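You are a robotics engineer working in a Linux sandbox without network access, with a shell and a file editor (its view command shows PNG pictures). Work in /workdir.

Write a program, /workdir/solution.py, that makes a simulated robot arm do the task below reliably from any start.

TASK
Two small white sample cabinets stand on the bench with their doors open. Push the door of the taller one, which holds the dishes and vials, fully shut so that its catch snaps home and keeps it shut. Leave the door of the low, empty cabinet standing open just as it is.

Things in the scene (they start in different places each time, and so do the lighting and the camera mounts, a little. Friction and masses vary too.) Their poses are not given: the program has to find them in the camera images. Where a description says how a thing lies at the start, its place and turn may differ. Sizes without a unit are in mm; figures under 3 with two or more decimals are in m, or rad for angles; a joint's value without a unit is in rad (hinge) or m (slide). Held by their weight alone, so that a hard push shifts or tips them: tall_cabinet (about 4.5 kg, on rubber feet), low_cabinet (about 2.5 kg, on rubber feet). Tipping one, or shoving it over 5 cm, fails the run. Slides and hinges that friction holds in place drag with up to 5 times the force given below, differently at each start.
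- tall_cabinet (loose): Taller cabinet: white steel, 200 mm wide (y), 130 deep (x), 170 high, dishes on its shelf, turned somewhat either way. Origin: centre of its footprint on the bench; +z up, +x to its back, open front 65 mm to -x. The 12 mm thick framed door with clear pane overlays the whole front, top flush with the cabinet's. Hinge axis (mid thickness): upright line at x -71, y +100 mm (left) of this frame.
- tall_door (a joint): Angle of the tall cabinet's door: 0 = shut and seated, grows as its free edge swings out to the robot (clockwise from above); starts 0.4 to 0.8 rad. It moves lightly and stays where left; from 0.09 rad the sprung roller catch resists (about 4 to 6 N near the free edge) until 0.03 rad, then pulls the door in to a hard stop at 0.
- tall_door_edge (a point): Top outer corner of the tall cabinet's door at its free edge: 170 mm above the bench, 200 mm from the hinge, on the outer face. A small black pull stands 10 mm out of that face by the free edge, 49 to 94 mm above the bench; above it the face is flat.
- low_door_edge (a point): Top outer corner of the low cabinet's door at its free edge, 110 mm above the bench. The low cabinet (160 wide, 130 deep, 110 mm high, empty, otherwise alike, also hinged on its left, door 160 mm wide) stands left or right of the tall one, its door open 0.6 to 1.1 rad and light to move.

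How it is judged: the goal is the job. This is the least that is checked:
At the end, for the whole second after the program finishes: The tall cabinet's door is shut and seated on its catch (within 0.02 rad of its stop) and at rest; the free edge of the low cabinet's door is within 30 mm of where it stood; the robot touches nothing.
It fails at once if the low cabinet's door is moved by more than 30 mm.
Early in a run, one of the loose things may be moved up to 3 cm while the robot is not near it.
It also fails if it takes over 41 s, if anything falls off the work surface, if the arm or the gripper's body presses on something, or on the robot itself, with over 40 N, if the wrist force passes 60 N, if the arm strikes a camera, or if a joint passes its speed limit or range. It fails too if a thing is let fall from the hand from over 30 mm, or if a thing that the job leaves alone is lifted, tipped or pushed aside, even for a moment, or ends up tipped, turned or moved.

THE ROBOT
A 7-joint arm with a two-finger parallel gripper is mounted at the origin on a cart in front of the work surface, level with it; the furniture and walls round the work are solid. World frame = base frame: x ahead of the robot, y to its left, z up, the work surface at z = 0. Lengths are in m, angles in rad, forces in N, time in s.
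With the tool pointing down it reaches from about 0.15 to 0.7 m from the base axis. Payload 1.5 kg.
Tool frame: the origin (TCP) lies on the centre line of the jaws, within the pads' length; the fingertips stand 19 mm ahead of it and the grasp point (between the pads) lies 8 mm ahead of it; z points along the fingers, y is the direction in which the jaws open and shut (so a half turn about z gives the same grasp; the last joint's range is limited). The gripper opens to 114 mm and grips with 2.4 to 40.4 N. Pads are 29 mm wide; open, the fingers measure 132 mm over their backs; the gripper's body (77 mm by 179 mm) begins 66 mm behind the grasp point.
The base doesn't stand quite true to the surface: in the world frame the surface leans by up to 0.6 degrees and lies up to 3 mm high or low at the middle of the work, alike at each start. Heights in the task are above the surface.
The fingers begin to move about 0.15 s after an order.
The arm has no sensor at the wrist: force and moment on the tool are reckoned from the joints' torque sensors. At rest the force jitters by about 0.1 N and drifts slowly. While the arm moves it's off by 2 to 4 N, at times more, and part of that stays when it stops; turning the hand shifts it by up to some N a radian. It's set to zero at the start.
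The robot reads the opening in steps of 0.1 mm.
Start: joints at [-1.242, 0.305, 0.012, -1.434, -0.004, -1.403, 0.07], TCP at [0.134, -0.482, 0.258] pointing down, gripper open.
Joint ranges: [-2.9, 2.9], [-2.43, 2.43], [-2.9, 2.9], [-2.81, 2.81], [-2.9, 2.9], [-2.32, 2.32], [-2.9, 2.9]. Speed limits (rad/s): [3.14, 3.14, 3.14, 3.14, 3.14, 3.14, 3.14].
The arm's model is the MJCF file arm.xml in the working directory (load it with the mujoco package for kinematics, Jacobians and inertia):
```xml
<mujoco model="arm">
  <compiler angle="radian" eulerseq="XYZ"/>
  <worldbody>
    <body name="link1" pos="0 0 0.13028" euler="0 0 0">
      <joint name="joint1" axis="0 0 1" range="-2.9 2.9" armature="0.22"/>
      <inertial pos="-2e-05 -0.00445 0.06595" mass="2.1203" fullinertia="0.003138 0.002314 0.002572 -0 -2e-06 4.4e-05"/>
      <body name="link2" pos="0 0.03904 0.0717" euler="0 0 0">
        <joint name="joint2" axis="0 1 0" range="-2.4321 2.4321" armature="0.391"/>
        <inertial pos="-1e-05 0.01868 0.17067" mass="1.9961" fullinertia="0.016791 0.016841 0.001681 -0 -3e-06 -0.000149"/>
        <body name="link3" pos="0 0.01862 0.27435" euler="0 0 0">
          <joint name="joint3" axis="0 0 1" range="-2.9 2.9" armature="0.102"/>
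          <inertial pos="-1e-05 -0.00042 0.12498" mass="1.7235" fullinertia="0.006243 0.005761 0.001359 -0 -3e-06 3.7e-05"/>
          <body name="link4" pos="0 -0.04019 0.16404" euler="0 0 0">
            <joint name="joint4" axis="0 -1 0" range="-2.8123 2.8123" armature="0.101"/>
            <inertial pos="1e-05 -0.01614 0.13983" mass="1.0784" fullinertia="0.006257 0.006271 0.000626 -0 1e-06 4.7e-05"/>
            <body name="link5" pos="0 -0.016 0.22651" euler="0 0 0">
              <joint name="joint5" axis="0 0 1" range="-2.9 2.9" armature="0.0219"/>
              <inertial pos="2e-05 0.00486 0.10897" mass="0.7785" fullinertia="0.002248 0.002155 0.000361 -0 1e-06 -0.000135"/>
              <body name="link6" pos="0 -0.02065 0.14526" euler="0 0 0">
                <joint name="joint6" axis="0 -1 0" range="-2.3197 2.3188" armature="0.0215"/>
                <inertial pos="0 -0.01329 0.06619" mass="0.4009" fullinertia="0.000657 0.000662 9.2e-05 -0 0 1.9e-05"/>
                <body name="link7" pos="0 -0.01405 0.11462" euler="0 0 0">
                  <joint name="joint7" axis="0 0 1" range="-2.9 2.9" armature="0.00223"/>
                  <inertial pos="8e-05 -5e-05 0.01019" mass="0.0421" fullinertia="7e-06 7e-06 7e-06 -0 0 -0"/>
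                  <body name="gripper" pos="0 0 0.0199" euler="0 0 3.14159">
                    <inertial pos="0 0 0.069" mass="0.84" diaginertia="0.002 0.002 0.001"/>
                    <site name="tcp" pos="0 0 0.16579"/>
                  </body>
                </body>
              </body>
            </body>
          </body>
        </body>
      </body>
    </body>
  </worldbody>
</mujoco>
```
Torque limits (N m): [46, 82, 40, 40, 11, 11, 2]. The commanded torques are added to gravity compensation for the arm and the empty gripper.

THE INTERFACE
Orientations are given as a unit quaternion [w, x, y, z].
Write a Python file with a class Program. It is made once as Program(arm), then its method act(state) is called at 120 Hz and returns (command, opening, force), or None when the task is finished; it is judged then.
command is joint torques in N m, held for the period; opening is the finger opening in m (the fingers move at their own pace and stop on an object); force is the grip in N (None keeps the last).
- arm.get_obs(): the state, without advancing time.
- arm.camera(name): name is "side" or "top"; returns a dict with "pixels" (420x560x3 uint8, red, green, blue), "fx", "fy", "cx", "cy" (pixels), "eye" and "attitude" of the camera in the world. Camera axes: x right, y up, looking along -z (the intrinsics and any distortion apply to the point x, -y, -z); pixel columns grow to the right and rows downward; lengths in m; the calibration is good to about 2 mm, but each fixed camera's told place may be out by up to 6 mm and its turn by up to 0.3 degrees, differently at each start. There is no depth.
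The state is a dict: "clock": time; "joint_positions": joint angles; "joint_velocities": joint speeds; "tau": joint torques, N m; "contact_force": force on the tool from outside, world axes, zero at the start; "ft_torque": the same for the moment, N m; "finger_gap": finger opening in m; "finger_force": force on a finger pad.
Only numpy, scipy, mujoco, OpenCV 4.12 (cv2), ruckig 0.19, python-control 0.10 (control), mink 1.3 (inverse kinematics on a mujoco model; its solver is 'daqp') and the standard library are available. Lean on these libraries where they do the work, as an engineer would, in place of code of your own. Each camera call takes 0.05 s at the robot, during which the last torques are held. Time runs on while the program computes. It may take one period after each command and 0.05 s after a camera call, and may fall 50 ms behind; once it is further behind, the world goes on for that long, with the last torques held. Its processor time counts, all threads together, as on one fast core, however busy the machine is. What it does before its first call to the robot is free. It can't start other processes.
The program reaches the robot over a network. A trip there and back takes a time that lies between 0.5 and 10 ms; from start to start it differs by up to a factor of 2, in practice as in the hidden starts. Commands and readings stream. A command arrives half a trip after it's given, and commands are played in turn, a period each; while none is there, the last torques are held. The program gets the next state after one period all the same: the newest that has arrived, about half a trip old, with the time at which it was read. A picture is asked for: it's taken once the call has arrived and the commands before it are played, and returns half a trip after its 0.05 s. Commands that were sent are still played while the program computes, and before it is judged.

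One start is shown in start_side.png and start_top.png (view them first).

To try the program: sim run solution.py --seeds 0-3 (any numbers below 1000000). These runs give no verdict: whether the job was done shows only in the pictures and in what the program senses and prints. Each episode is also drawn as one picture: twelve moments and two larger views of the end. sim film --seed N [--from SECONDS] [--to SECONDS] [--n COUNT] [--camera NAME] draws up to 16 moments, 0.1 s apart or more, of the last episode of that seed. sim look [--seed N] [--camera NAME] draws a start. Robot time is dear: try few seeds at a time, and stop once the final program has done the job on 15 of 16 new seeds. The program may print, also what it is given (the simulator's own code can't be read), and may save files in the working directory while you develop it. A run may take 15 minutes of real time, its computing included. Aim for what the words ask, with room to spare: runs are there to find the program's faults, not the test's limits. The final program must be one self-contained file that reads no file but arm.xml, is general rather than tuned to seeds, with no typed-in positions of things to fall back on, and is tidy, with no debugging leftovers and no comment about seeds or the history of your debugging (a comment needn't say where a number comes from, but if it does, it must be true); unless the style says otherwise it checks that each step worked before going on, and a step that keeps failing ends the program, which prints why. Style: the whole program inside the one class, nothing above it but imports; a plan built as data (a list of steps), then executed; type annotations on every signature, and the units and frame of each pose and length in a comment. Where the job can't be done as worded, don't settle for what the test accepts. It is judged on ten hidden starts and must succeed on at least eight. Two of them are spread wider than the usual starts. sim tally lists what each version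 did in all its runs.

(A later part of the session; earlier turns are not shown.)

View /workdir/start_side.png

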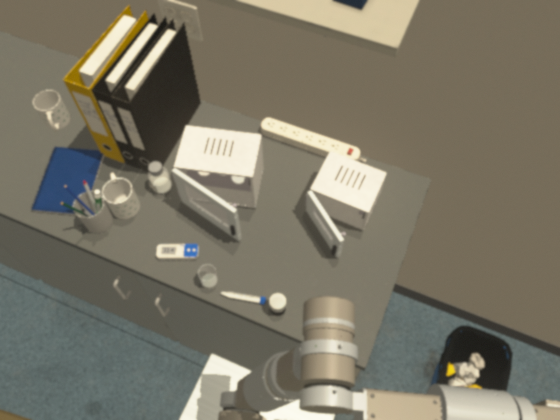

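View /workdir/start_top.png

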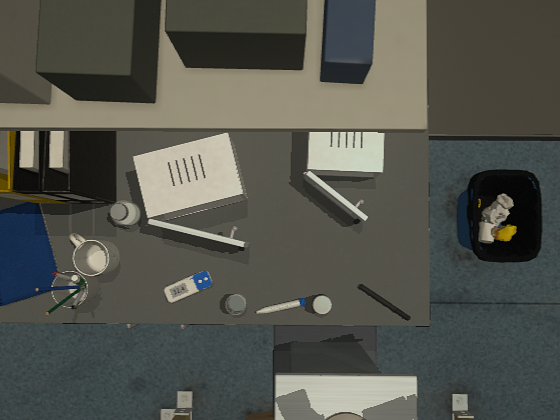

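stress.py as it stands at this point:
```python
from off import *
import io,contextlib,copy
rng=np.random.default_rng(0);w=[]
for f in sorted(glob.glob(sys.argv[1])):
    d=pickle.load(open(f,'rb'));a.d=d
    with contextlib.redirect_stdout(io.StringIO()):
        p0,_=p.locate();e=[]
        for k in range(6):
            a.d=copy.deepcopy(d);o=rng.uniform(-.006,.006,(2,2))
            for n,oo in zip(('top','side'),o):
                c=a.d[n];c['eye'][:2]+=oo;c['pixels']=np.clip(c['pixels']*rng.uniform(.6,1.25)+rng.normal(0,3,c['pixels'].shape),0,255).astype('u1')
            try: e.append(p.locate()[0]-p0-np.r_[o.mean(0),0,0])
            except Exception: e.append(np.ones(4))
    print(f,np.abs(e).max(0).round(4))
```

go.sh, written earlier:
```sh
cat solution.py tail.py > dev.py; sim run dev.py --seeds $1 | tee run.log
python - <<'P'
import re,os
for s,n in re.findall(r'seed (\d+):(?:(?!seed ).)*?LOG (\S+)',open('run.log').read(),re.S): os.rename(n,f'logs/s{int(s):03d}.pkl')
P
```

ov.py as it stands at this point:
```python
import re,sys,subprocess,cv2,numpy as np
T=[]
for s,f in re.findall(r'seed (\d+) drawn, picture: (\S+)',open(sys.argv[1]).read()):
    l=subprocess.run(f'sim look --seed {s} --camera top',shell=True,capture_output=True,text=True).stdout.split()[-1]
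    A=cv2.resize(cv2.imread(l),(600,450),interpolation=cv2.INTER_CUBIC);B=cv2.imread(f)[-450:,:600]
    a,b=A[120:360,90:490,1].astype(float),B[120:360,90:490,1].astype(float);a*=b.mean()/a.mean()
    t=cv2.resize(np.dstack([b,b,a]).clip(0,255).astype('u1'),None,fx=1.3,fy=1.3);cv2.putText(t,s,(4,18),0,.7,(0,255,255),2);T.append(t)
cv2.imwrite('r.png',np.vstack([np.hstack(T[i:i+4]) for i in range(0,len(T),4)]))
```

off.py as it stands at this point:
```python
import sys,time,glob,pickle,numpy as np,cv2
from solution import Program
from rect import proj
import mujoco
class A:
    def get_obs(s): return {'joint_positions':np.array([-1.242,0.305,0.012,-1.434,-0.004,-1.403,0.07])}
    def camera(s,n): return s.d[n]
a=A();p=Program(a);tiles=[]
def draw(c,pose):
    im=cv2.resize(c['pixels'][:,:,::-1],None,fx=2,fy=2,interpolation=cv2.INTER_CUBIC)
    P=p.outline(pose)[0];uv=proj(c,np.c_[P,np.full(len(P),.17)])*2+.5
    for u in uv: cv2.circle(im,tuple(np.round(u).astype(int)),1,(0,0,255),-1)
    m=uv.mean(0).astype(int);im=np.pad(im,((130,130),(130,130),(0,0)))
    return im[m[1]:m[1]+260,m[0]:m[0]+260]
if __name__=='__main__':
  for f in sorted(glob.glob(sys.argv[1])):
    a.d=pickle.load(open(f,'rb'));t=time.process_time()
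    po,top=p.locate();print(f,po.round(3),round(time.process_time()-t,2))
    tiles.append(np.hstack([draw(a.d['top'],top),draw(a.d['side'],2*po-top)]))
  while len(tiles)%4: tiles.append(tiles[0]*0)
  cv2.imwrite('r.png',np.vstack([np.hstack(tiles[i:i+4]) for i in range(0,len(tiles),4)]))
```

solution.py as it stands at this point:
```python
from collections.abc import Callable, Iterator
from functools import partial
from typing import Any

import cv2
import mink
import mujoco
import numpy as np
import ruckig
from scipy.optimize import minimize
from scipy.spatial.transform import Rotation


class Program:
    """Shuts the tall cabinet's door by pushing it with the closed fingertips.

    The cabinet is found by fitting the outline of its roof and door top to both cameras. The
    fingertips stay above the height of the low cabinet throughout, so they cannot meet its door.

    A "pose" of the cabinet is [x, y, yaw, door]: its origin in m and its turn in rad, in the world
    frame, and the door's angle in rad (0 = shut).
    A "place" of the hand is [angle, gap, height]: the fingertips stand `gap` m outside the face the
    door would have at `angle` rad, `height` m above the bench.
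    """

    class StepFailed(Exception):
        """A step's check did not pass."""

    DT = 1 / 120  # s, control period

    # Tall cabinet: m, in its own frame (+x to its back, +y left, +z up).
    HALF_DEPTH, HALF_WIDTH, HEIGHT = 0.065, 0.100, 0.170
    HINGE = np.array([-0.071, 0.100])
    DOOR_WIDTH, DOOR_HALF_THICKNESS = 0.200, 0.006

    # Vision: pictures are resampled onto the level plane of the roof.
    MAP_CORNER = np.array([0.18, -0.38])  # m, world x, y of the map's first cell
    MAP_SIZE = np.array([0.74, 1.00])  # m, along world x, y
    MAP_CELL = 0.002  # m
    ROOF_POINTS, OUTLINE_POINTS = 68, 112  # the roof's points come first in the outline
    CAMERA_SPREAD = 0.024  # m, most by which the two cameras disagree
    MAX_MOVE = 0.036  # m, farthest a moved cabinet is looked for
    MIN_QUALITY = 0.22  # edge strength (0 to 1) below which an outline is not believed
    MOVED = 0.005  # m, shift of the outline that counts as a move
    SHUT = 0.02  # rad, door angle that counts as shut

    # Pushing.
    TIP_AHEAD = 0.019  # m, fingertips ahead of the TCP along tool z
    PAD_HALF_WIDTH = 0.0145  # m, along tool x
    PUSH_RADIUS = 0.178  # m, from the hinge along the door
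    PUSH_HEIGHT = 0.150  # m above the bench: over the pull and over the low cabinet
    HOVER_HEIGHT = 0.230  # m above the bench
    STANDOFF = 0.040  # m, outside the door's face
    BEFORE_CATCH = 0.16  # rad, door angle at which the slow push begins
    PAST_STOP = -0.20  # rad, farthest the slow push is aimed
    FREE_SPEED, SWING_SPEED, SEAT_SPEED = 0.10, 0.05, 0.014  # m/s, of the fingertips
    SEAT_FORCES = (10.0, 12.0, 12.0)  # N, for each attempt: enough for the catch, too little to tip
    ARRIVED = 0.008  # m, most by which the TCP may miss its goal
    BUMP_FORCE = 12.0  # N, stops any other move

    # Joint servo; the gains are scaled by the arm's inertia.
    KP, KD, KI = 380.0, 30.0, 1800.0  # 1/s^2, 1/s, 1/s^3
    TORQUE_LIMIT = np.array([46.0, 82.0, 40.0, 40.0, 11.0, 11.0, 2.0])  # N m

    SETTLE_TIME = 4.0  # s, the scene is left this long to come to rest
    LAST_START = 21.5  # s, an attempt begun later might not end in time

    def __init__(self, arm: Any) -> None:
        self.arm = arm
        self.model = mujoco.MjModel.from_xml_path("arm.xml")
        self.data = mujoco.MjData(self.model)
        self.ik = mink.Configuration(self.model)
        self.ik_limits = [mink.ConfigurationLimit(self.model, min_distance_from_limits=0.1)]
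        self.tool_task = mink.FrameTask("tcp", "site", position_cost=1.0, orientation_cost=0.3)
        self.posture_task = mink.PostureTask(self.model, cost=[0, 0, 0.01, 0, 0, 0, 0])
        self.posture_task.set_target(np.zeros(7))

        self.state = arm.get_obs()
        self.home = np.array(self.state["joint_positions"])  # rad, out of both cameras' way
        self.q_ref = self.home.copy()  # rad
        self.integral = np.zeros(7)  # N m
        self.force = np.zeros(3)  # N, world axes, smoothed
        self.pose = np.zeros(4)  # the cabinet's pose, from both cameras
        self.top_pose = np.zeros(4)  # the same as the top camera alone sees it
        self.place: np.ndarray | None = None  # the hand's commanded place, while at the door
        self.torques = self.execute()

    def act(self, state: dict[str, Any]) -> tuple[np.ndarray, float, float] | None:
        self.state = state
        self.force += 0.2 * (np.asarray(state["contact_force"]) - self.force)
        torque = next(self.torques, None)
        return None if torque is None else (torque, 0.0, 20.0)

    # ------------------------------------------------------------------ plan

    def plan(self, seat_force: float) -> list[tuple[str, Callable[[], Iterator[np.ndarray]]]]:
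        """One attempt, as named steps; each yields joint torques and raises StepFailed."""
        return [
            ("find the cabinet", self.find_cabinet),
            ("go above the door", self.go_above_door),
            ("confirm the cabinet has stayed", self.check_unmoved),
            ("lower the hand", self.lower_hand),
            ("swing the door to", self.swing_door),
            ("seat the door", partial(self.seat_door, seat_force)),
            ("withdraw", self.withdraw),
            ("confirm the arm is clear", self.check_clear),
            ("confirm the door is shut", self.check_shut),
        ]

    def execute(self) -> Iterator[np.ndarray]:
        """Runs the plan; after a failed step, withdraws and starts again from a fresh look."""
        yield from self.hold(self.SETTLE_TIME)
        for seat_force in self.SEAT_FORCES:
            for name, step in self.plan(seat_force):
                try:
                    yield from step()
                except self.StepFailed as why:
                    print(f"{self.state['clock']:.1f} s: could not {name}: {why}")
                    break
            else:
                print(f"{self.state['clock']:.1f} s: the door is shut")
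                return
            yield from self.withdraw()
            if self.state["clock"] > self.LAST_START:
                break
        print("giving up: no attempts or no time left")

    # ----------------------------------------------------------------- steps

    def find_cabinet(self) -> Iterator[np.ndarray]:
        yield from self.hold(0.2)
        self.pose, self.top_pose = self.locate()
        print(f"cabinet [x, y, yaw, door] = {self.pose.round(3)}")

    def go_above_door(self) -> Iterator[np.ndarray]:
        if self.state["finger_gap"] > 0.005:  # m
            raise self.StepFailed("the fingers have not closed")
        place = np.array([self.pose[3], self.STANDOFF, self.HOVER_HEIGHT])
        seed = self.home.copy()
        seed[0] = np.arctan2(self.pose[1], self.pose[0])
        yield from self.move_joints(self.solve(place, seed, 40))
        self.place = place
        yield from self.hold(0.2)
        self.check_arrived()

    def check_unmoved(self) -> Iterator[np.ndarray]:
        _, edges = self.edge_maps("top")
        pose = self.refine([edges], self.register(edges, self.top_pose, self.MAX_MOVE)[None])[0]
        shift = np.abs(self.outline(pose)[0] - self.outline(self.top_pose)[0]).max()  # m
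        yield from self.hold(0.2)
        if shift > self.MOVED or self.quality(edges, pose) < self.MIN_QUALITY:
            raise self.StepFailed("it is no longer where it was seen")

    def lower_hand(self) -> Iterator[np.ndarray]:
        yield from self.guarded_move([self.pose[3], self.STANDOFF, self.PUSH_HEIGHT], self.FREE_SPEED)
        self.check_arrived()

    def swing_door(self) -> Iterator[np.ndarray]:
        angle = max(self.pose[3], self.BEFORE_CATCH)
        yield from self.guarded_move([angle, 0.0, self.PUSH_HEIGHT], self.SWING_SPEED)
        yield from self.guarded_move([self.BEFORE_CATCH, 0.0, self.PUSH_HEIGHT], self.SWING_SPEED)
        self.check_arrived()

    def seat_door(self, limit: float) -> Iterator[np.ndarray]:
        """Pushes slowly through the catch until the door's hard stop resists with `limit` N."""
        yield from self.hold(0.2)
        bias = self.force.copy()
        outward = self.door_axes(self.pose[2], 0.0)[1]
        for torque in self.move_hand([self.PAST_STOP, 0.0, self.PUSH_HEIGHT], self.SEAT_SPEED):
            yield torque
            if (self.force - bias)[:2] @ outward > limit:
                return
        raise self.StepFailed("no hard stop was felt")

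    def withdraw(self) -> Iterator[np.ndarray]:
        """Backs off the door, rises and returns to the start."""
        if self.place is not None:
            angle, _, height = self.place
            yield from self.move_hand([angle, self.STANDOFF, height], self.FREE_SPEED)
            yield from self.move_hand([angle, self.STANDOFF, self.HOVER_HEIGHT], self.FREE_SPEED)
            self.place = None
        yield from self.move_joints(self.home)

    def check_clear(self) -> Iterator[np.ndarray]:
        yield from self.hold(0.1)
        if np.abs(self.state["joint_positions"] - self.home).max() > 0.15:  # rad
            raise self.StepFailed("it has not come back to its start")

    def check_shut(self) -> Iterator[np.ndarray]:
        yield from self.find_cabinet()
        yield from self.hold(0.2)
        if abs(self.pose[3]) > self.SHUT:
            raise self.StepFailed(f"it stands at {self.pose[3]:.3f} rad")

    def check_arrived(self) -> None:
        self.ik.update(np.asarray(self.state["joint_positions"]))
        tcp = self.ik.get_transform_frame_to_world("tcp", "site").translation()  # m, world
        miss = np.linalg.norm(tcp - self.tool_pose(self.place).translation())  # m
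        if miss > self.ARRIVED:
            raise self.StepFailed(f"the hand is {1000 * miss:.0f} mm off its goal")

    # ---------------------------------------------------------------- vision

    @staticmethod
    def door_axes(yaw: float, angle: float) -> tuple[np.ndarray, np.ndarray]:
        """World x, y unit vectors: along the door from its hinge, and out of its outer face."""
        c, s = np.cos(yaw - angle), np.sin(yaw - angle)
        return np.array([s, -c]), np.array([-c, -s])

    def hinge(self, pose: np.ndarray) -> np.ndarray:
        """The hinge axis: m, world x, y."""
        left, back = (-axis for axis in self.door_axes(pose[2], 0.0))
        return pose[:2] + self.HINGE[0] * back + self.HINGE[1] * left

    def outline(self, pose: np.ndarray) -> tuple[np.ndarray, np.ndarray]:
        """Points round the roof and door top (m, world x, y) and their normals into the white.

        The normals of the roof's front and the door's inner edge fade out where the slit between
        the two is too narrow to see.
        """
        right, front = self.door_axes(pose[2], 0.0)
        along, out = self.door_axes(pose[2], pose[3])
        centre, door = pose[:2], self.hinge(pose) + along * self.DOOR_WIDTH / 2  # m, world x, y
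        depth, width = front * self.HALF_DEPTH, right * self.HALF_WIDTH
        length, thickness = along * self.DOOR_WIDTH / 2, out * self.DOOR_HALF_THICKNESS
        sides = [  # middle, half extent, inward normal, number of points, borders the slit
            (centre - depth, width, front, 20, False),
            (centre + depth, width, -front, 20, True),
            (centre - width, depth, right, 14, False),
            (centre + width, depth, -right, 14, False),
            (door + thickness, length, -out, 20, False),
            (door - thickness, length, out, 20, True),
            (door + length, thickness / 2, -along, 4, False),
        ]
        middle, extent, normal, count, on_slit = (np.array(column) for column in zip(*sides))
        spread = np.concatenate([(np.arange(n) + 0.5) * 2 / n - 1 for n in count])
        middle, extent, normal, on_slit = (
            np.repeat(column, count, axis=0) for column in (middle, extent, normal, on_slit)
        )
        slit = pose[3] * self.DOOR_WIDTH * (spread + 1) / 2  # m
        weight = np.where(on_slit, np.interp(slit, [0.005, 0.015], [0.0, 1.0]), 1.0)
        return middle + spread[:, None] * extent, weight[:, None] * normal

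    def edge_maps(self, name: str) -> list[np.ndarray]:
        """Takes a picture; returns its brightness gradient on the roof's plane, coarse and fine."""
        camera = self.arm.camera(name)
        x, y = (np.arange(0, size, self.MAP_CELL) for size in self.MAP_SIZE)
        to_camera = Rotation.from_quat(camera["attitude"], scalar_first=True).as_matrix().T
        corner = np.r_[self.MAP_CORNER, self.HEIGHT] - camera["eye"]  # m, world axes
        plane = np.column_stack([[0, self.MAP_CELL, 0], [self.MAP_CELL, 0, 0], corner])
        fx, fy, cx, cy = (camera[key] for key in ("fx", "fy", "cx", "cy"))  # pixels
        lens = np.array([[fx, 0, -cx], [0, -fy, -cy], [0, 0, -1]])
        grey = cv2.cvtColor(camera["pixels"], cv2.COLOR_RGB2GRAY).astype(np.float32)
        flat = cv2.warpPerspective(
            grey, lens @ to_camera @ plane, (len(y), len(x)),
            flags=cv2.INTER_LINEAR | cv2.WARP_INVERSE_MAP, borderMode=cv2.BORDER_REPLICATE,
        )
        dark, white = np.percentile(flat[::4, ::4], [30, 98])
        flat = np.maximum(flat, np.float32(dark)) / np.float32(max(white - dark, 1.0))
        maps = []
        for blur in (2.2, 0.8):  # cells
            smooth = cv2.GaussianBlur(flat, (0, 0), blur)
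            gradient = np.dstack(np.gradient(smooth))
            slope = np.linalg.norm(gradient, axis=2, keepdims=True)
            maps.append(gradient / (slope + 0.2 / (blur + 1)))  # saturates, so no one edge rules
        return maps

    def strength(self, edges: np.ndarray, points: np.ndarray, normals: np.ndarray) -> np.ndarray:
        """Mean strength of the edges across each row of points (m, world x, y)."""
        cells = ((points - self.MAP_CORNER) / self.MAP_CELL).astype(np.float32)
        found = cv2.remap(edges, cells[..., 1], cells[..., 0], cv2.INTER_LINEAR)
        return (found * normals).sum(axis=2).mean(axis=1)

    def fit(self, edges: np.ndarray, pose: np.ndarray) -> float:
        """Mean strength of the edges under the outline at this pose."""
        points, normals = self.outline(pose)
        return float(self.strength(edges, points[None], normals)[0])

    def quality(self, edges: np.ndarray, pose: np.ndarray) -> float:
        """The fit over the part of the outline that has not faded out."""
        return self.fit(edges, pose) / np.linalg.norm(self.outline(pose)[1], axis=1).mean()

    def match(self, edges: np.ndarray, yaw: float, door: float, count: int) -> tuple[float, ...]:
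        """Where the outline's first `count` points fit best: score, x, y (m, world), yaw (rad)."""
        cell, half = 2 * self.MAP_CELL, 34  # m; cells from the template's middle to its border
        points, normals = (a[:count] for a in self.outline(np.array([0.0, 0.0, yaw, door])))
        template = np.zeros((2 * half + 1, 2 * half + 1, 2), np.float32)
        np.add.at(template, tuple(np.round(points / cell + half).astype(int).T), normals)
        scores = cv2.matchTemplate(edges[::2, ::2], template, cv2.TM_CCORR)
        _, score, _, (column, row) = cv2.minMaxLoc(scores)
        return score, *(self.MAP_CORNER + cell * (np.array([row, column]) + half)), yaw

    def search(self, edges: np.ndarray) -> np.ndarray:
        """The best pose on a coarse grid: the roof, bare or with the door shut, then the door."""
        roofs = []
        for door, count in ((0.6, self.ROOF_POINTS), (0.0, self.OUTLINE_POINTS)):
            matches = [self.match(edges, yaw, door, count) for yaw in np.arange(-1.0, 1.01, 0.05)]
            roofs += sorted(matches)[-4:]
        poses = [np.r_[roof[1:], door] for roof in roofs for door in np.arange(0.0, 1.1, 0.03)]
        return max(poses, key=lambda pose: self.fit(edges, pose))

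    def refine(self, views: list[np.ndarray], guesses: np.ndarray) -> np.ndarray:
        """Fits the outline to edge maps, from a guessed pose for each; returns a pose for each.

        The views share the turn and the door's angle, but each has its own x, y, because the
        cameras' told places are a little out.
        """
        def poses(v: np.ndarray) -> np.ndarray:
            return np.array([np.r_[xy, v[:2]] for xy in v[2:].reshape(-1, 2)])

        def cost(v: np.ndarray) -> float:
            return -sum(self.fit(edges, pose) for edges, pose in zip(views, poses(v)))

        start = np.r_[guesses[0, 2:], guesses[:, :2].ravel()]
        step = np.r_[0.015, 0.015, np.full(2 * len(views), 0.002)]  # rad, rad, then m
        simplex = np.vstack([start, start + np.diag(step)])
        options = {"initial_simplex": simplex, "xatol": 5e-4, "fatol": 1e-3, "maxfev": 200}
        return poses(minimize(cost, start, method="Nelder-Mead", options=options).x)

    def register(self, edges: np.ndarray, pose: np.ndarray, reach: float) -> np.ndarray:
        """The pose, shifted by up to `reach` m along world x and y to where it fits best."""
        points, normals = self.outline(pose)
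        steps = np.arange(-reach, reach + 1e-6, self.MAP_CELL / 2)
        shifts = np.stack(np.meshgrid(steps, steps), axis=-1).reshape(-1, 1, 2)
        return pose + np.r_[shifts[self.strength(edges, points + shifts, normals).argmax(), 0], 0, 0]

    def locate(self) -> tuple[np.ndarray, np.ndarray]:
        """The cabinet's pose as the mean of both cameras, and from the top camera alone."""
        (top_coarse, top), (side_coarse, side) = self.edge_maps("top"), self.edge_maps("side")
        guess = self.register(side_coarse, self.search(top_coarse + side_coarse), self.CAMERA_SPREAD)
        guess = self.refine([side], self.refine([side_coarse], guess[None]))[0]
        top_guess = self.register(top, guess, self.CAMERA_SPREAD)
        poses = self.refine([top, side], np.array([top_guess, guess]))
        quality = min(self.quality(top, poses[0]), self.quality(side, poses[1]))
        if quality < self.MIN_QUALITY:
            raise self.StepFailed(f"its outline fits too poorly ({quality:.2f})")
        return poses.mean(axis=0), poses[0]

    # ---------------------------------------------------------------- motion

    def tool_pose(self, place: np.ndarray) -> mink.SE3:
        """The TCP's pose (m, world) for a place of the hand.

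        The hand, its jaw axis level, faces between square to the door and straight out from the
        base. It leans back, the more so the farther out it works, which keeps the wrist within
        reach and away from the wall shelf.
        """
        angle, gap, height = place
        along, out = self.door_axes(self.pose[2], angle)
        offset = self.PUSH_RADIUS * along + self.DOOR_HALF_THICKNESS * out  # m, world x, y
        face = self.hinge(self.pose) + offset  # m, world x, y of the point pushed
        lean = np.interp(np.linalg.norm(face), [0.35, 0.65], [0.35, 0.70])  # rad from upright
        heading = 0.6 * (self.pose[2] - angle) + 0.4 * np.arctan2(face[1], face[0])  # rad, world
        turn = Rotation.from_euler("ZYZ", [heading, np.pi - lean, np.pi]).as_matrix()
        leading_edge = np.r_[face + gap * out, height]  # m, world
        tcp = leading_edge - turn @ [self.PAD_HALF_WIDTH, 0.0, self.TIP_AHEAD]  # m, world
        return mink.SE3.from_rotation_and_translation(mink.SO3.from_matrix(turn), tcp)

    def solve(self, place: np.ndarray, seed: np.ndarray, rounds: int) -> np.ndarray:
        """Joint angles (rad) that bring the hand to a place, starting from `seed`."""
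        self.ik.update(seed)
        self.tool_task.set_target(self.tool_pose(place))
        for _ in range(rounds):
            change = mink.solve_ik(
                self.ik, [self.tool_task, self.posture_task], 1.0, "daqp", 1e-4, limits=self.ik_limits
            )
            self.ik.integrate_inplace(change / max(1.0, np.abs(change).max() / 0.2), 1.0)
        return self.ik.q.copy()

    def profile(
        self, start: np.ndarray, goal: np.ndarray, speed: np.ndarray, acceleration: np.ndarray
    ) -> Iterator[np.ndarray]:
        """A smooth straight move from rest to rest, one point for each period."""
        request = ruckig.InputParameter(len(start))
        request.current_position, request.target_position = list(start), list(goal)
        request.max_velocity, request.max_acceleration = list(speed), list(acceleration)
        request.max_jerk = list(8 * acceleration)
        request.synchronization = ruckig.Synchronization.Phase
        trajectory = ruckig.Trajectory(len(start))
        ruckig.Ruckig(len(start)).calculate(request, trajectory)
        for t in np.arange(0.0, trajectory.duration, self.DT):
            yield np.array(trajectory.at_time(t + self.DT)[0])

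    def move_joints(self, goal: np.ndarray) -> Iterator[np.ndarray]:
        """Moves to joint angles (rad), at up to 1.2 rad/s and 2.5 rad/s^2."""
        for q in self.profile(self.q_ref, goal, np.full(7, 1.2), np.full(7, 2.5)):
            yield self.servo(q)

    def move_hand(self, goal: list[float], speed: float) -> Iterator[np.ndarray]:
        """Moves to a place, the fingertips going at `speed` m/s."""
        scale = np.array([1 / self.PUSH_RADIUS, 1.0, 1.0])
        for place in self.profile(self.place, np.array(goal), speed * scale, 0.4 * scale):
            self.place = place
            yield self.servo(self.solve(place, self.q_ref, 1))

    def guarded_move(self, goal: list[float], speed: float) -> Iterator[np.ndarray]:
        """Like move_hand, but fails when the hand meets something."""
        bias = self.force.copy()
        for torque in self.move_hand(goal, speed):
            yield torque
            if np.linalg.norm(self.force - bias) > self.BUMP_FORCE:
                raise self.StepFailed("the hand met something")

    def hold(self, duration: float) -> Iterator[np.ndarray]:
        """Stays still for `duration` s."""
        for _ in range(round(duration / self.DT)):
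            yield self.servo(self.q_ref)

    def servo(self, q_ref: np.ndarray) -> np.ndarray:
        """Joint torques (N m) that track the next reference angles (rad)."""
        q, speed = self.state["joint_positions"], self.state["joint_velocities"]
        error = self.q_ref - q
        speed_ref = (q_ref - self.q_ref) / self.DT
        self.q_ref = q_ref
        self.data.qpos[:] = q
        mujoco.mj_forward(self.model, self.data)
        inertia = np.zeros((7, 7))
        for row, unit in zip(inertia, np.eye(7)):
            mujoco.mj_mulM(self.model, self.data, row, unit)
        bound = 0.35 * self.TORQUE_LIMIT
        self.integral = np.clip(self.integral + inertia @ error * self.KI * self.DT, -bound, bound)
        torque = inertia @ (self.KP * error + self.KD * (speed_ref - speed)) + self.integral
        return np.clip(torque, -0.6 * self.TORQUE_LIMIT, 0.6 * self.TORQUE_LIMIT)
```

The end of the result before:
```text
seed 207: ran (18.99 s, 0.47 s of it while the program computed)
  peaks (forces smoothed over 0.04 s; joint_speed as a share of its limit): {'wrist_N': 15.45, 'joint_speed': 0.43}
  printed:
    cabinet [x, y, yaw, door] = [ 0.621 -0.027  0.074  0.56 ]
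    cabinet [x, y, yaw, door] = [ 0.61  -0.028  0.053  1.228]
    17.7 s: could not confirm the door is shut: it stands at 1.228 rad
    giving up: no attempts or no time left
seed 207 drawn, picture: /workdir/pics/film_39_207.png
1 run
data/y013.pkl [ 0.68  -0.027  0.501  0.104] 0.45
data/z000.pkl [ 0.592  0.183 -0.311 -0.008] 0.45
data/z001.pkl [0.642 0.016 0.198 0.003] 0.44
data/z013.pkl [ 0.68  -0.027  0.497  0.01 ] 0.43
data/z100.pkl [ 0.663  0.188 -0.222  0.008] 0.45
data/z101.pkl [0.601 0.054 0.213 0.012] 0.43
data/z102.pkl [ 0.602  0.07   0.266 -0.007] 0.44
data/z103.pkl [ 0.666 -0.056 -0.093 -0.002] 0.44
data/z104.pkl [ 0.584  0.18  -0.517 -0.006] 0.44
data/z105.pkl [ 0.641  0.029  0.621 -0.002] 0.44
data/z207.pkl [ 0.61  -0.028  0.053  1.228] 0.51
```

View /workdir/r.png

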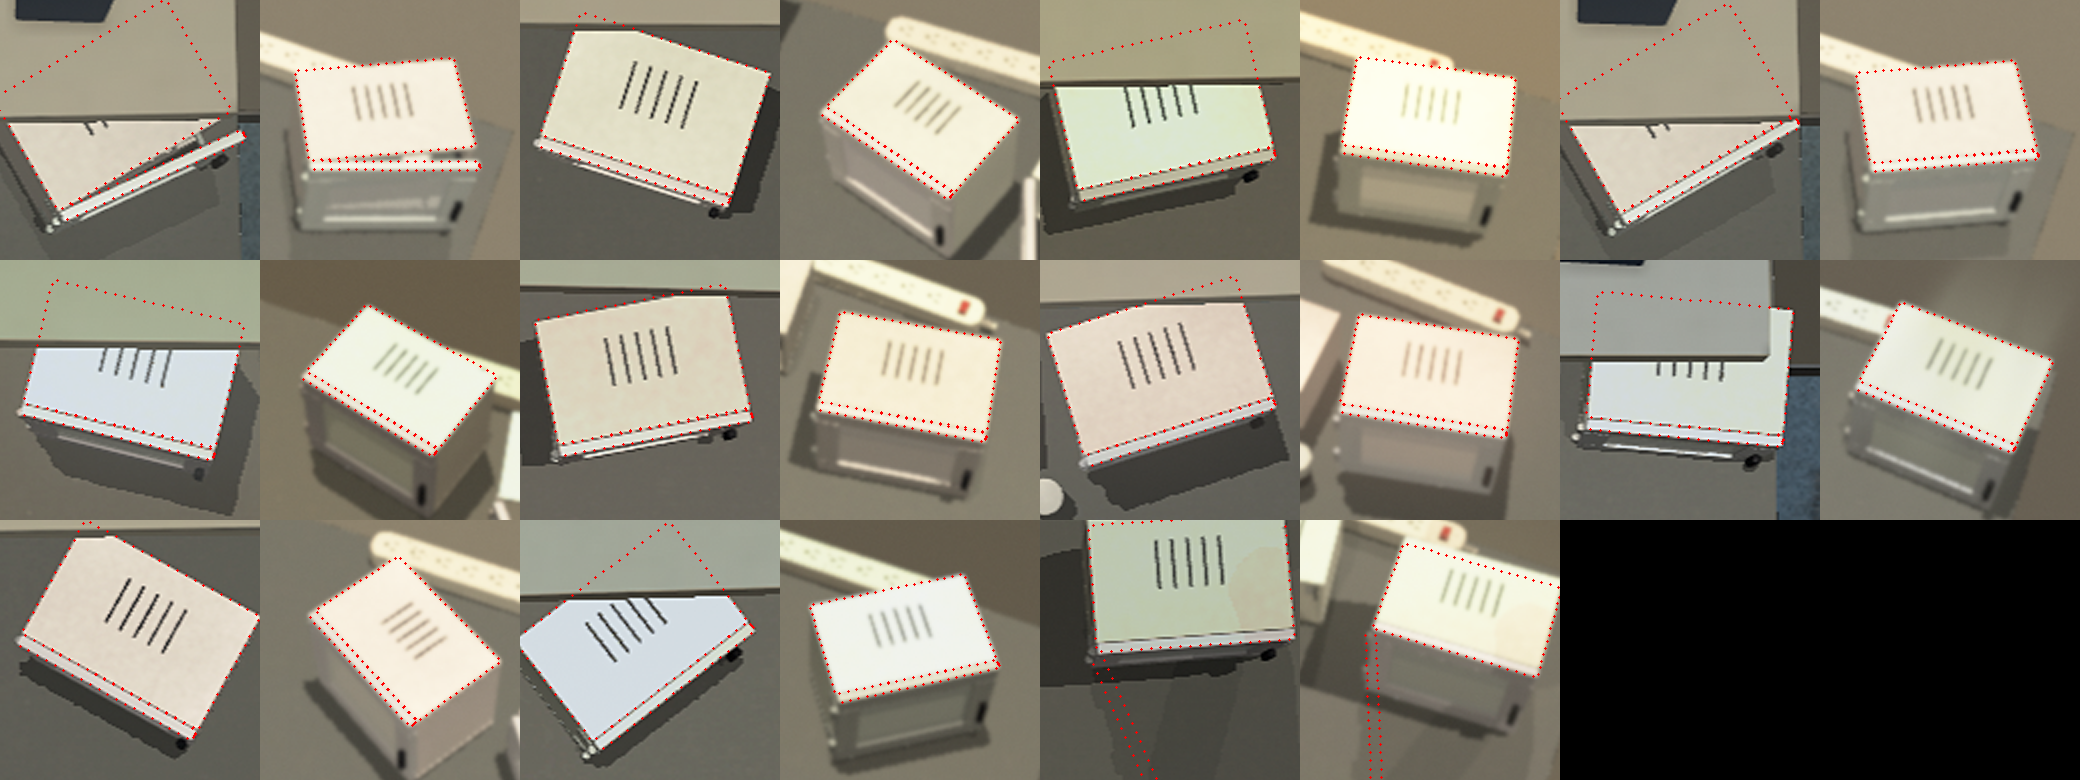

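```bash
cd /workdir; cat > mg.py <<'E'
from off import *
lam=np.array([0,.2,.3,.4,.5,.6,.7])
print(lam)
for f in sorted(glob.glob('data/*.pkl')):
    a.d=pickle.load(open(f,'rb'));e=p.edge_maps('top')[0]+p.edge_maps('side')[0]
    roofs=[]
    for door,count in ((.6,68),(0,112)): roofs+=sorted([p.match(e,y,door,count) for y in np.arange(-1,1.01,.05)])[-4:]
    P=np.array([np.r_[r[1:],d] for r in roofs for d in np.arange(0,1.1,.03)])
    F=np.array([p.fit(e,x) for x in P]);W=np.array([np.linalg.norm(p.outline(x)[1],axis=1).mean() for x in P])
    t={'s':p.locate()[0][3],'z':0,'y':.1}[f[5]];ok=abs(P[:,3]-t)<(.15 if f[5]=='s' else .07)
    print(f,np.array([(F-l*W)[ok].max()-(F-l*W)[~ok].max() for l in lam]).round(2))
E
python mg.py
```

```text
[0.  0.2 0.3 0.4 0.5 0.6 0.7]
data/s000.pkl [0.41 0.4  0.4  0.37 0.33 0.3  0.27]
data/s001.pkl [0.28 0.24 0.2  0.17 0.14 0.11 0.07]
data/s002.pkl [0.35 0.35 0.35 0.32 0.29 0.25 0.22]
data/s003.pkl [0.41 0.37 0.33 0.3  0.27 0.23 0.2 ]
data/s004.pkl [0.46 0.46 0.43 0.4  0.37 0.33 0.3 ]
data/s005.pkl [0.48 0.46 0.43 0.39 0.36 0.33 0.29]
data/s006.pkl [0.42 0.41 0.37 0.34 0.31 0.28 0.24]
data/s007.pkl [0.44 0.4  0.37 0.34 0.3  0.27 0.24]
data/s008.pkl [0.37 0.3  0.27 0.24 0.2  0.17 0.14]
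data/s009.pkl [ 0.12  0.05  0.02 -0.02 -0.05 -0.08 -0.12]
data/s010.pkl [0.4  0.33 0.3  0.26 0.23 0.2  0.17]
data/s011.pkl [0.28 0.28 0.28 0.28 0.28 0.28 0.28]
data/s012.pkl [0.44 0.42 0.39 0.35 0.32 0.29 0.25]
data/s013.pkl [0.32 0.32 0.29 0.26 0.22 0.19 0.16]
data/s014.pkl [0.38 0.32 0.28 0.25 0.22 0.18 0.15]
data/s015.pkl [0.31 0.31 0.31 0.31 0.3  0.27 0.23]
data/s016.pkl [0.41 0.36 0.32 0.29 0.26 0.23 0.19]
data/s017.pkl [0.39 0.39 0.39 0.39 0.36 0.33 0.3 ]
data/s018.pkl [0.37 0.36 0.33 0.3  0.27 0.23 0.2 ]
data/s019.pkl [0.45 0.42 0.4  0.38 0.35 0.32 0.29]
data/s100.pkl [0.42 0.39 0.36 0.33 0.29 0.26 0.23]
data/s101.pkl [0.47 0.47 0.47 0.44 0.41 0.37 0.34]
data/s102.pkl [0.45 0.45 0.44 0.42 0.39 0.35 0.32]
data/s103.pkl [0.43 0.43 0.43 0.41 0.38 0.34 0.31]
data/s104.pkl [0.41 0.41 0.41 0.41 0.41 0.39 0.36]
data/s105.pkl [0.32 0.32 0.32 0.32 0.32 0.28 0.25]
data/s207.pkl [0.46 0.44 0.41 0.37 0.34 0.31 0.28]
data/y013.pkl [0.17 0.13 0.11 0.09 0.07 0.06 0.04]
data/z000.pkl [0.09 0.15 0.18 0.21 0.23 0.25 0.26]
data/z001.pkl [0.07 0.14 0.17 0.2  0.23 0.25 0.26]
data/z013.pkl [0.08 0.15 0.18 0.21 0.23 0.24 0.26]
data/z100.pkl [0.07 0.13 0.17 0.2  0.23 0.27 0.29]
data/z101.pkl [0.15 0.21 0.25 0.28 0.3  0.31 0.33]
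data/z102.pkl [0.04 0.1  0.13 0.16 0.18 0.19 0.21]
data/z103.pkl [0.11 0.17 0.2  0.23 0.26 0.28 0.3 ]
data/z104.pkl [0.16 0.23 0.26 0.29 0.32 0.34 0.36]
data/z105.pkl [0.01 0.07 0.11 0.14 0.17 0.2  0.21]
data/z207.pkl [-0.03  0.04  0.08  0.11  0.14  0.17  0.19]
```

```bash
cd /workdir; sed -i "s/e=p.edge_maps('top')\[0\]+p.edge_maps('side')\[0\]/e=p.edge_maps('side')[0]/; s/lam=np.array(.*/lam=np.array([0,.1,.15,.2,.25,.3,.4])/" mg.py; python mg.py
```

```text
[0.   0.1  0.15 0.2  0.25 0.3  0.4 ]
data/s000.pkl [0.22 0.22 0.22 0.22 0.21 0.19 0.16]
data/s001.pkl [0.21 0.21 0.19 0.17 0.16 0.14 0.11]
data/s002.pkl [0.19 0.19 0.19 0.19 0.17 0.15 0.12]
data/s003.pkl [0.19 0.19 0.19 0.19 0.17 0.15 0.12]
data/s004.pkl [0.24 0.23 0.23 0.23 0.22 0.21 0.18]
data/s005.pkl [0.23 0.23 0.23 0.21 0.2  0.18 0.15]
data/s006.pkl [0.22 0.22 0.23 0.22 0.2  0.19 0.15]
data/s007.pkl [0.22 0.21 0.19 0.17 0.16 0.14 0.11]
data/s008.pkl [0.16 0.16 0.15 0.13 0.11 0.1  0.06]
data/s009.pkl [0.23 0.23 0.23 0.23 0.21 0.19 0.16]
data/s010.pkl [0.15 0.16 0.16 0.15 0.14 0.12 0.09]
data/s011.pkl [0.2  0.2  0.19 0.19 0.19 0.18 0.14]
data/s012.pkl [0.16 0.16 0.16 0.16 0.16 0.15 0.12]
data/s013.pkl [0.21 0.21 0.21 0.2  0.18 0.16 0.13]
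data/s014.pkl [0.2  0.2  0.2  0.18 0.17 0.15 0.12]
data/s015.pkl [0.22 0.21 0.19 0.17 0.16 0.14 0.11]
data/s016.pkl [0.21 0.2  0.19 0.17 0.16 0.14 0.11]
data/s017.pkl [0.2  0.21 0.21 0.21 0.19 0.17 0.14]
data/s018.pkl [0.16 0.17 0.17 0.16 0.14 0.12 0.09]
data/s019.pkl [0.21 0.21 0.21 0.21 0.2  0.18 0.15]
data/s100.pkl [0.2  0.2  0.18 0.17 0.15 0.13 0.1 ]
data/s101.pkl [0.21 0.21 0.21 0.22 0.21 0.19 0.16]
data/s102.pkl [0.22 0.22 0.22 0.22 0.2  0.19 0.15]
data/s103.pkl [0.21 0.21 0.21 0.21 0.19 0.17 0.14]
data/s104.pkl [0.19 0.19 0.19 0.19 0.19 0.19 0.16]
data/s105.pkl [0.22 0.22 0.2  0.18 0.17 0.15 0.12]
data/s207.pkl [0.23 0.23 0.21 0.2  0.18 0.16 0.13]
data/y013.pkl [0.13 0.13 0.12 0.11 0.1  0.09 0.08]
data/z000.pkl [0.05 0.08 0.1  0.11 0.13 0.14 0.17]
data/z001.pkl [0.06 0.1  0.11 0.13 0.14 0.16 0.17]
data/z013.pkl [0.08 0.11 0.12 0.13 0.14 0.15 0.16]
data/z100.pkl [0.05 0.07 0.07 0.08 0.09 0.1  0.11]
data/z101.pkl [0.11 0.14 0.15 0.17 0.17 0.18 0.2 ]
data/z102.pkl [0.08 0.11 0.12 0.14 0.15 0.16 0.18]
data/z103.pkl [0.08 0.11 0.13 0.14 0.15 0.16 0.17]
data/z104.pkl [0.08 0.11 0.12 0.13 0.14 0.16 0.17]
data/z105.pkl [0.07 0.1  0.11 0.12 0.12 0.13 0.15]
data/z207.pkl [0.08 0.11 0.13 0.14 0.15 0.16 0.18]
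```

```bash
cd /workdir; python - <<'E'
s=open('solution.py').read()
def rep(a,b):
    global s
    assert a in s,a
    s=s.replace(a,b)
rep('''        return self.fit(edges, pose) / np.linalg.norm(self.outline(pose)[1], axis=1).mean()
''','''        return self.fit(edges, pose) / self.visible(pose)
''')
rep('''    def quality(''','''    def visible(self, pose: np.ndarray) -> float:
        """The share of the outline that has not faded out."""
        return float(np.linalg.norm(self.outline(pose)[1], axis=1).mean())

    def quality(''')
rep('''"""The fit over the part of the outline that has not faded out."""''','''"""The fit over the visible part of the outline."""''')
rep('''"""The best pose on a coarse grid: the roof, bare or with the door shut, then the door."""''','''"""The best pose on a coarse grid: the roof, bare or with the door shut, then the door.

        Every visible edge is charged for, so that a door laid over bare bench loses to a shut one.
        """''')
rep("key=lambda pose: self.fit(edges, pose))","key=merit)")
rep('''        roofs = []
''','''        def merit(pose: np.ndarray) -> float:
            return self.fit(edges, pose) - self.MIN_QUALITY * self.visible(pose)

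        roofs = []
''')
rep('''        """The cabinet's pose as the mean of both cameras, and from the top camera alone."""
        (top_coarse, top), (side_coarse, side) = self.edge_maps("top"), self.edge_maps("side")
        guess = self.register(side_coarse, self.search(top_coarse + side_coarse), self.CAMERA_SPREAD)
        guess = self.refine([side], self.refine([side_coarse], guess[None]))[0]
''','''        """The cabinet's pose as the mean of both cameras, and from the top camera alone.

        The search is in the side view, as the wall shelf hides part of the roof from above.
        """
        (_, top), (side_coarse, side) = self.edge_maps("top"), self.edge_maps("side")
        guess = self.refine([side], self.refine([side_coarse], self.search(side_coarse)[None]))[0]
''')
open('solution.py','w').write(s)
E
python off.py 'data/*.pkl' | paste - - ; python stress.py 'data/*.pkl' | paste - -
```

```text
data/s000.pkl [ 0.593  0.183 -0.303  0.775] 0.56	data/s001.pkl [0.642 0.015 0.197 0.732] 0.51
data/s002.pkl [0.638 0.329 0.245 0.675] 0.5	data/s003.pkl [ 0.642 -0.025  0.332  0.614] 0.58
data/s004.pkl [ 0.624  0.253 -0.332  0.618] 0.46	data/s005.pkl [ 0.627  0.219 -0.262  0.778] 0.51
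data/s006.pkl [0.613 0.043 0.586 0.58 ] 0.48	data/s007.pkl [ 0.656  0.093 -0.088  0.596] 0.47
data/s008.pkl [0.638 0.152 0.211 0.76 ] 0.48	data/s009.pkl [0.596 0.323 0.289 0.758] 0.51
data/s010.pkl [0.572 0.289 0.447 0.698] 0.49	data/s011.pkl [ 0.527  0.208 -0.615  0.651] 0.5
data/s012.pkl [0.642 0.206 0.453 0.628] 0.49	data/s013.pkl [ 0.679 -0.027  0.498  0.699] 0.46
data/s014.pkl [ 0.632  0.211 -0.329  0.806] 0.53	data/s015.pkl [ 0.633  0.208 -0.139  0.796] 0.51
data/s016.pkl [0.629 0.271 0.364 0.729] 0.5	data/s017.pkl [0.595 0.228 0.021 0.407] 0.51
data/s018.pkl [ 0.663  0.035 -0.096  0.458] 0.5	data/s019.pkl [0.68  0.055 0.117 0.627] 0.51
data/s100.pkl [ 0.662  0.188 -0.229  0.481] 0.51	data/s101.pkl [0.601 0.054 0.206 0.632] 0.62
data/s102.pkl [0.603 0.071 0.273 0.657] 0.48	data/s103.pkl [ 0.666 -0.056 -0.09   0.579] 0.49
data/s104.pkl [ 0.585  0.18  -0.516  0.727] 0.58	data/s105.pkl [0.641 0.029 0.619 0.624] 0.66
data/s207.pkl [ 0.621 -0.027  0.072  0.558] 0.51	data/y013.pkl [ 0.68  -0.027  0.5    0.103] 0.52
data/z000.pkl [ 0.592  0.183 -0.312 -0.008] 0.51	data/z001.pkl [0.642 0.016 0.202 0.005] 0.49
data/z013.pkl [ 0.68  -0.027  0.499  0.011] 0.49	data/z100.pkl [ 0.663  0.188 -0.224  0.008] 0.51
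data/z101.pkl [ 0.6    0.053  0.192 -0.012] 0.53	data/z102.pkl [ 0.602  0.07   0.267 -0.006] 0.48
data/z103.pkl [ 0.666 -0.056 -0.095 -0.003] 0.5	data/z104.pkl [ 0.585  0.18  -0.517 -0.004] 0.58
data/z105.pkl [ 0.641  0.029  0.621 -0.002] 0.47	data/z207.pkl [ 0.62  -0.026  0.076 -0.003] 0.47
data/s000.pkl [0.0002 0.0002 0.0036 0.0033]	data/s001.pkl [0.0003 0.0002 0.0053 0.0047]
data/s002.pkl [0.0001 0.0002 0.0022 0.0014]	data/s003.pkl [0.0001 0.0002 0.002  0.0014]
data/s004.pkl [0.0001 0.0002 0.0022 0.002 ]	data/s005.pkl [0.0001 0.0002 0.0028 0.0025]
data/s006.pkl [0.0003 0.0001 0.0035 0.0027]	data/s007.pkl [0.0002 0.0001 0.0024 0.0038]
data/s008.pkl [0.0002 0.0003 0.0029 0.0038]	data/s009.pkl [0.0001 0.0001 0.001  0.0018]
data/s010.pkl [0.0002 0.0007 0.001  0.0025]	data/s011.pkl [0.0001 0.0002 0.0029 0.003 ]
data/s012.pkl [0.0003 0.0004 0.0025 0.0035]	data/s013.pkl [0.0002 0.0001 0.0019 0.0042]
data/s014.pkl [0.0001 0.0002 0.0018 0.0022]	data/s015.pkl [0.0002 0.0001 0.0063 0.0075]
data/s016.pkl [0.0001 0.0002 0.0024 0.0027]	data/s017.pkl [0.0001 0.0001 0.0022 0.0022]
data/s018.pkl [0.0002 0.0003 0.0011 0.0011]	data/s019.pkl [0.0001 0.0002 0.0015 0.0026]
data/s100.pkl [0.0001 0.0001 0.0019 0.0022]	data/s101.pkl [0.0002 0.0004 0.0038 0.0034]
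data/s102.pkl [0.0002 0.0001 0.0019 0.0017]	data/s103.pkl [0.0001 0.0003 0.0009 0.0019]
data/s104.pkl [0.0002 0.0002 0.0016 0.003 ]	data/s105.pkl [0.0003 0.0001 0.0035 0.0028]
data/s207.pkl [0.0002 0.0001 0.003  0.0029]	data/y013.pkl [0.0001 0.0002 0.0041 0.0023]
data/z000.pkl [0.0004 0.0002 0.0056 0.0048]	data/z001.pkl [0.0005 0.0004 0.0053 0.0056]
data/z013.pkl [0.0002 0.0003 0.0079 0.0069]	data/z100.pkl [0.0009 0.0003 0.0077 0.0111]
data/z101.pkl [0.0019 0.0006 0.0168 0.0181]	data/z102.pkl [0.0005 0.0002 0.0043 0.0055]
data/z103.pkl [0.0002 0.0001 0.0047 0.0026]	data/z104.pkl [0.0003 0.0001 0.0016 0.0021]
data/z105.pkl [0.0003 0.0004 0.0054 0.0045]	data/z207.pkl [0.0044 0.0007 0.02   0.0128]
```

```bash
cd /workdir; sed -i 's/    SHUT = 0.02 .*/    SHUT = 0.03  # rad, below this angle the catch pulls the door on to its stop/' solution.py
sed -i "s/A=cv2.resize(cv2.imread(l),(600,450),interpolation=cv2.INTER_CUBIC);B=cv2.imread(f)\[-450:,:600\]/A=cv2.resize(cv2.imread(l),(600,450),interpolation=cv2.INTER_CUBIC);B=cv2.imread(f)[-450:,:600];g=lambda i:cv2.GaussianBlur(i[...,1].astype('f4'),(0,0),1.5);W=cv2.findTransformECC(g(B),g(A),np.eye(2,3,dtype='f4'),cv2.MOTION_AFFINE,(3,200,1e-6))[1];A=cv2.warpAffine(A,W,(600,450),flags=cv2.INTER_LINEAR|cv2.WARP_INVERSE_MAP)/" ov.py
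sim run solution.py --seeds 300-307 > a.log; grep -v -e drawn -e printed a.log; python ov.py a.log
```

View /workdir/r.png

```text
seed 300: ran (19.31 s, 0.47 s of it while the program computed)
  peaks (forces smoothed over 0.04 s; joint_speed as a share of its limit): {'wrist_N': 10.89, 'joint_speed': 0.44}
    cabinet [x, y, yaw, door] = [ 0.642 -0.059 -0.436  0.626]
    cabinet [x, y, yaw, door] = [ 0.642 -0.059 -0.44  -0.001]
    18.0 s: the door is shut
seed 301: ran (18.99 s, 0.58 s of it while the program computed)
  peaks (forces smoothed over 0.04 s; joint_speed as a share of its limit): {'wrist_N': 13.03, 'joint_speed': 0.46}
    cabinet [x, y, yaw, door] = [0.659 0.014 0.478 0.639]
    cabinet [x, y, yaw, door] = [0.66  0.015 0.482 0.01 ]
    17.7 s: the door is shut
seed 302: ran (18.99 s, 0.42 s of it while the program computed)
  peaks (forces smoothed over 0.04 s; joint_speed as a share of its limit): {'wrist_N': 13.51, 'joint_speed': 0.44}
    cabinet [x, y, yaw, door] = [ 0.658 -0.012 -0.055  0.637]
    cabinet [x, y, yaw, door] = [ 0.659 -0.012 -0.055  0.003]
    17.7 s: the door is shut
seed 303: ran (19.47 s, 0.96 s of it while the program computed)
  peaks (forces smoothed over 0.04 s; joint_speed as a share of its limit): {'wrist_N': 11.23, 'joint_speed': 0.44}
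    cabinet [x, y, yaw, door] = [0.638 0.197 0.245 0.431]
    16.7 s: could not confirm the door is shut: its outline fits too poorly (0.21)
    17.2 s: could not find the cabinet: its outline fits too poorly (0.21)
    17.8 s: could not find the cabinet: its outline fits too poorly (0.21)
    giving up: no attempts or no time left
seed 304: ran (18.32 s, 0.47 s of it while the program computed)
  peaks (forces smoothed over 0.04 s; joint_speed as a share of its limit): {'wrist_N': 11.78, 'joint_speed': 0.43}
    cabinet [x, y, yaw, door] = [ 0.608 -0.018  0.134  0.457]
    cabinet [x, y, yaw, door] = [ 0.607 -0.018  0.128 -0.01 ]
    17.0 s: the door is shut
seed 305: ran (24.78 s, 0.82 s of it while the program computed)
  peaks (forces smoothed over 0.04 s; joint_speed as a share of its limit): {'wrist_N': 9.19, 'joint_speed': 0.44}
    cabinet [x, y, yaw, door] = [0.65  0.242 0.028 0.484]
    cabinet [x, y, yaw, door] = [0.656 0.243 0.068 0.068]
    18.4 s: could not confirm the door is shut: it stands at 0.068 rad
    cabinet [x, y, yaw, door] = [0.656 0.243 0.07  0.07 ]
    21.4 s: could not confirm the cabinet has stayed: it is no longer where it was seen
    giving up: no attempts or no time left
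seed 306: ran (20.13 s, 0.45 s of it while the program computed)
  peaks (forces smoothed over 0.04 s; joint_speed as a share of its limit): {'wrist_N': 13.66, 'joint_speed': 0.44}
    cabinet [x, y, yaw, door] = [ 0.643 -0.035 -0.293  0.759]
    cabinet [x, y, yaw, door] = [ 0.643 -0.035 -0.293  0.002]
    18.8 s: the door is shut
seed 307: ran (19.02 s, 0.49 s of it while the program computed)
  peaks (forces smoothed over 0.04 s; joint_speed as a share of its limit): {'wrist_N': 16.38, 'joint_speed': 0.43}
    cabinet [x, y, yaw, door] = [ 0.6   -0.006  0.298  0.649]
    cabinet [x, y, yaw, door] = [ 0.601 -0.005  0.308  0.005]
    17.7 s: the door is shut
8 run
```

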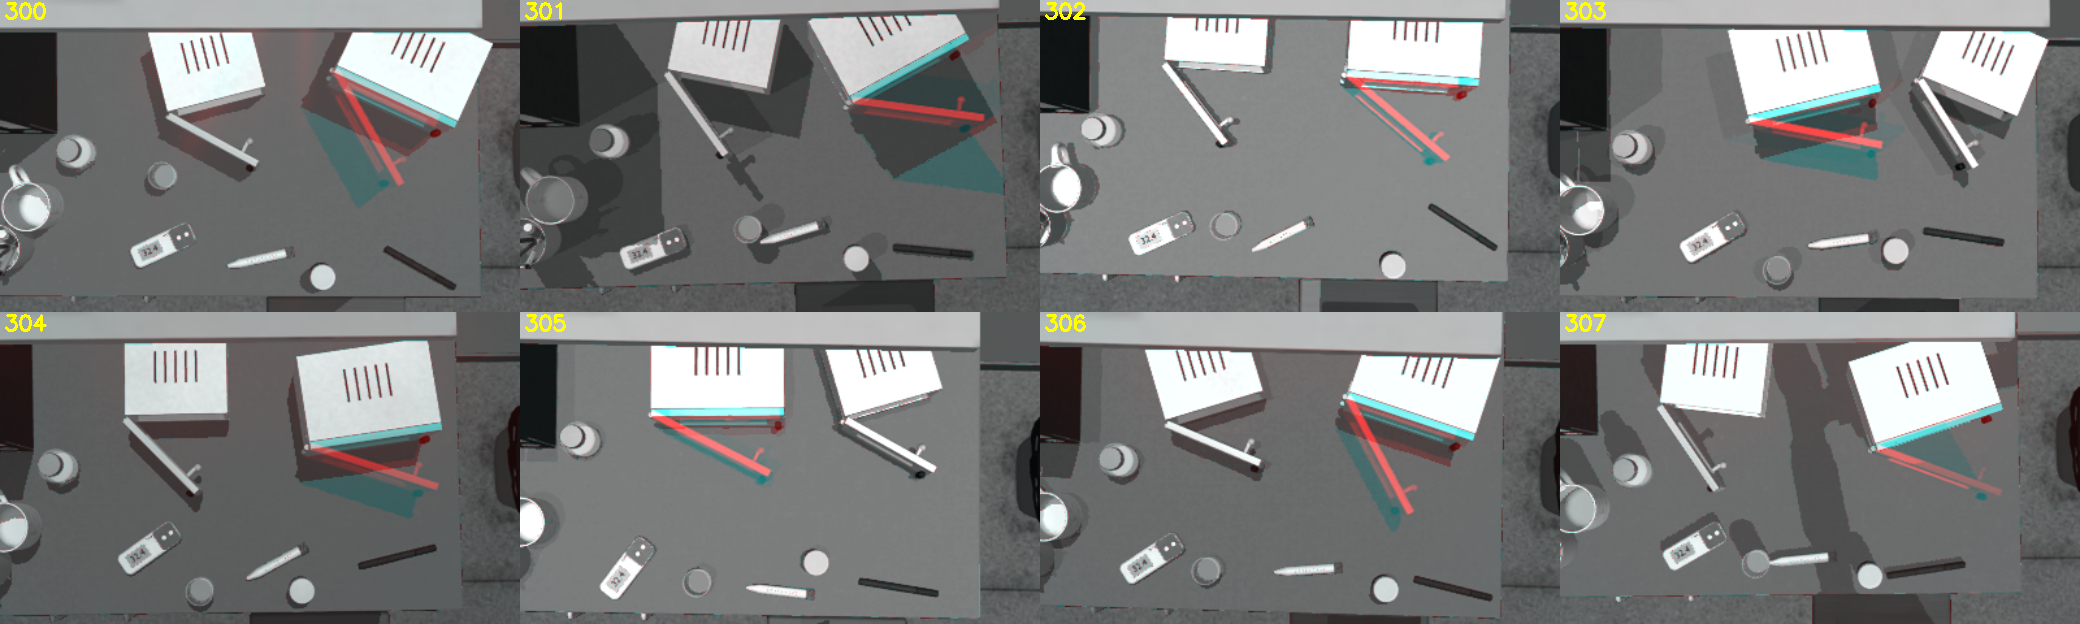

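```bash
cd /workdir; echo "Program.SEAT_FORCES=(10.0,)" >> tail.py; bash go.sh 303,305 | grep -v LOG; cp tail0.py tail.py
python - <<'E'
import pickle,glob
for k in ('303','305'):
    L,p=pickle.load(open(f'logs/s{k}.pkl','rb'))
    pickle.dump({'top':p[-2][2],'side':p[-1][2]},open(f'data/z{k}.pkl','wb'))
    pickle.dump({'top':p[2][2],'side':p[3][2]},open(f'data/s{k}.pkl','wb'))
E
sed -i 's/^a=A();p=Program(a);/a=A();p=Program(a);/; s/^  for f in sorted/  p.MIN_QUALITY=.2\n  for f in sorted/' off.py; python off.py 'data/?30*'
```

View /workdir/r.png

```text
seed 303: ran (18.55 s, 0.52 s of it while the program computed)
  peaks (forces smoothed over 0.04 s; joint_speed as a share of its limit): {'wrist_N': 11.63, 'joint_speed': 0.44}
  printed:
    cabinet [x, y, yaw, door] = [0.638 0.197 0.243 0.429]
    16.9 s: could not confirm the door is shut: its outline fits too poorly (0.21)
    giving up: no attempts or no time left
seed 305: ran (19.71 s, 0.49 s of it while the program computed)
  peaks (forces smoothed over 0.04 s; joint_speed as a share of its limit): {'wrist_N': 8.9, 'joint_speed': 0.44}
  printed:
    cabinet [x, y, yaw, door] = [0.65  0.242 0.028 0.484]
    cabinet [x, y, yaw, door] = [0.656 0.243 0.069 0.068]
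    18.4 s: could not confirm the door is shut: it stands at 0.068 rad
    giving up: no attempts or no time left
seed 303 drawn, picture: /workdir/pics/film_49_303.png
seed 305 drawn, picture: /workdir/pics/film_49_305.png
2 run
data/s303.pkl [0.638 0.197 0.243 0.429] 0.48
data/s305.pkl [0.65  0.242 0.028 0.484] 0.46
data/z303.pkl [ 0.608 -0.107 -0.398  0.588] 0.44
data/z305.pkl [0.656 0.243 0.069 0.068] 0.44
```

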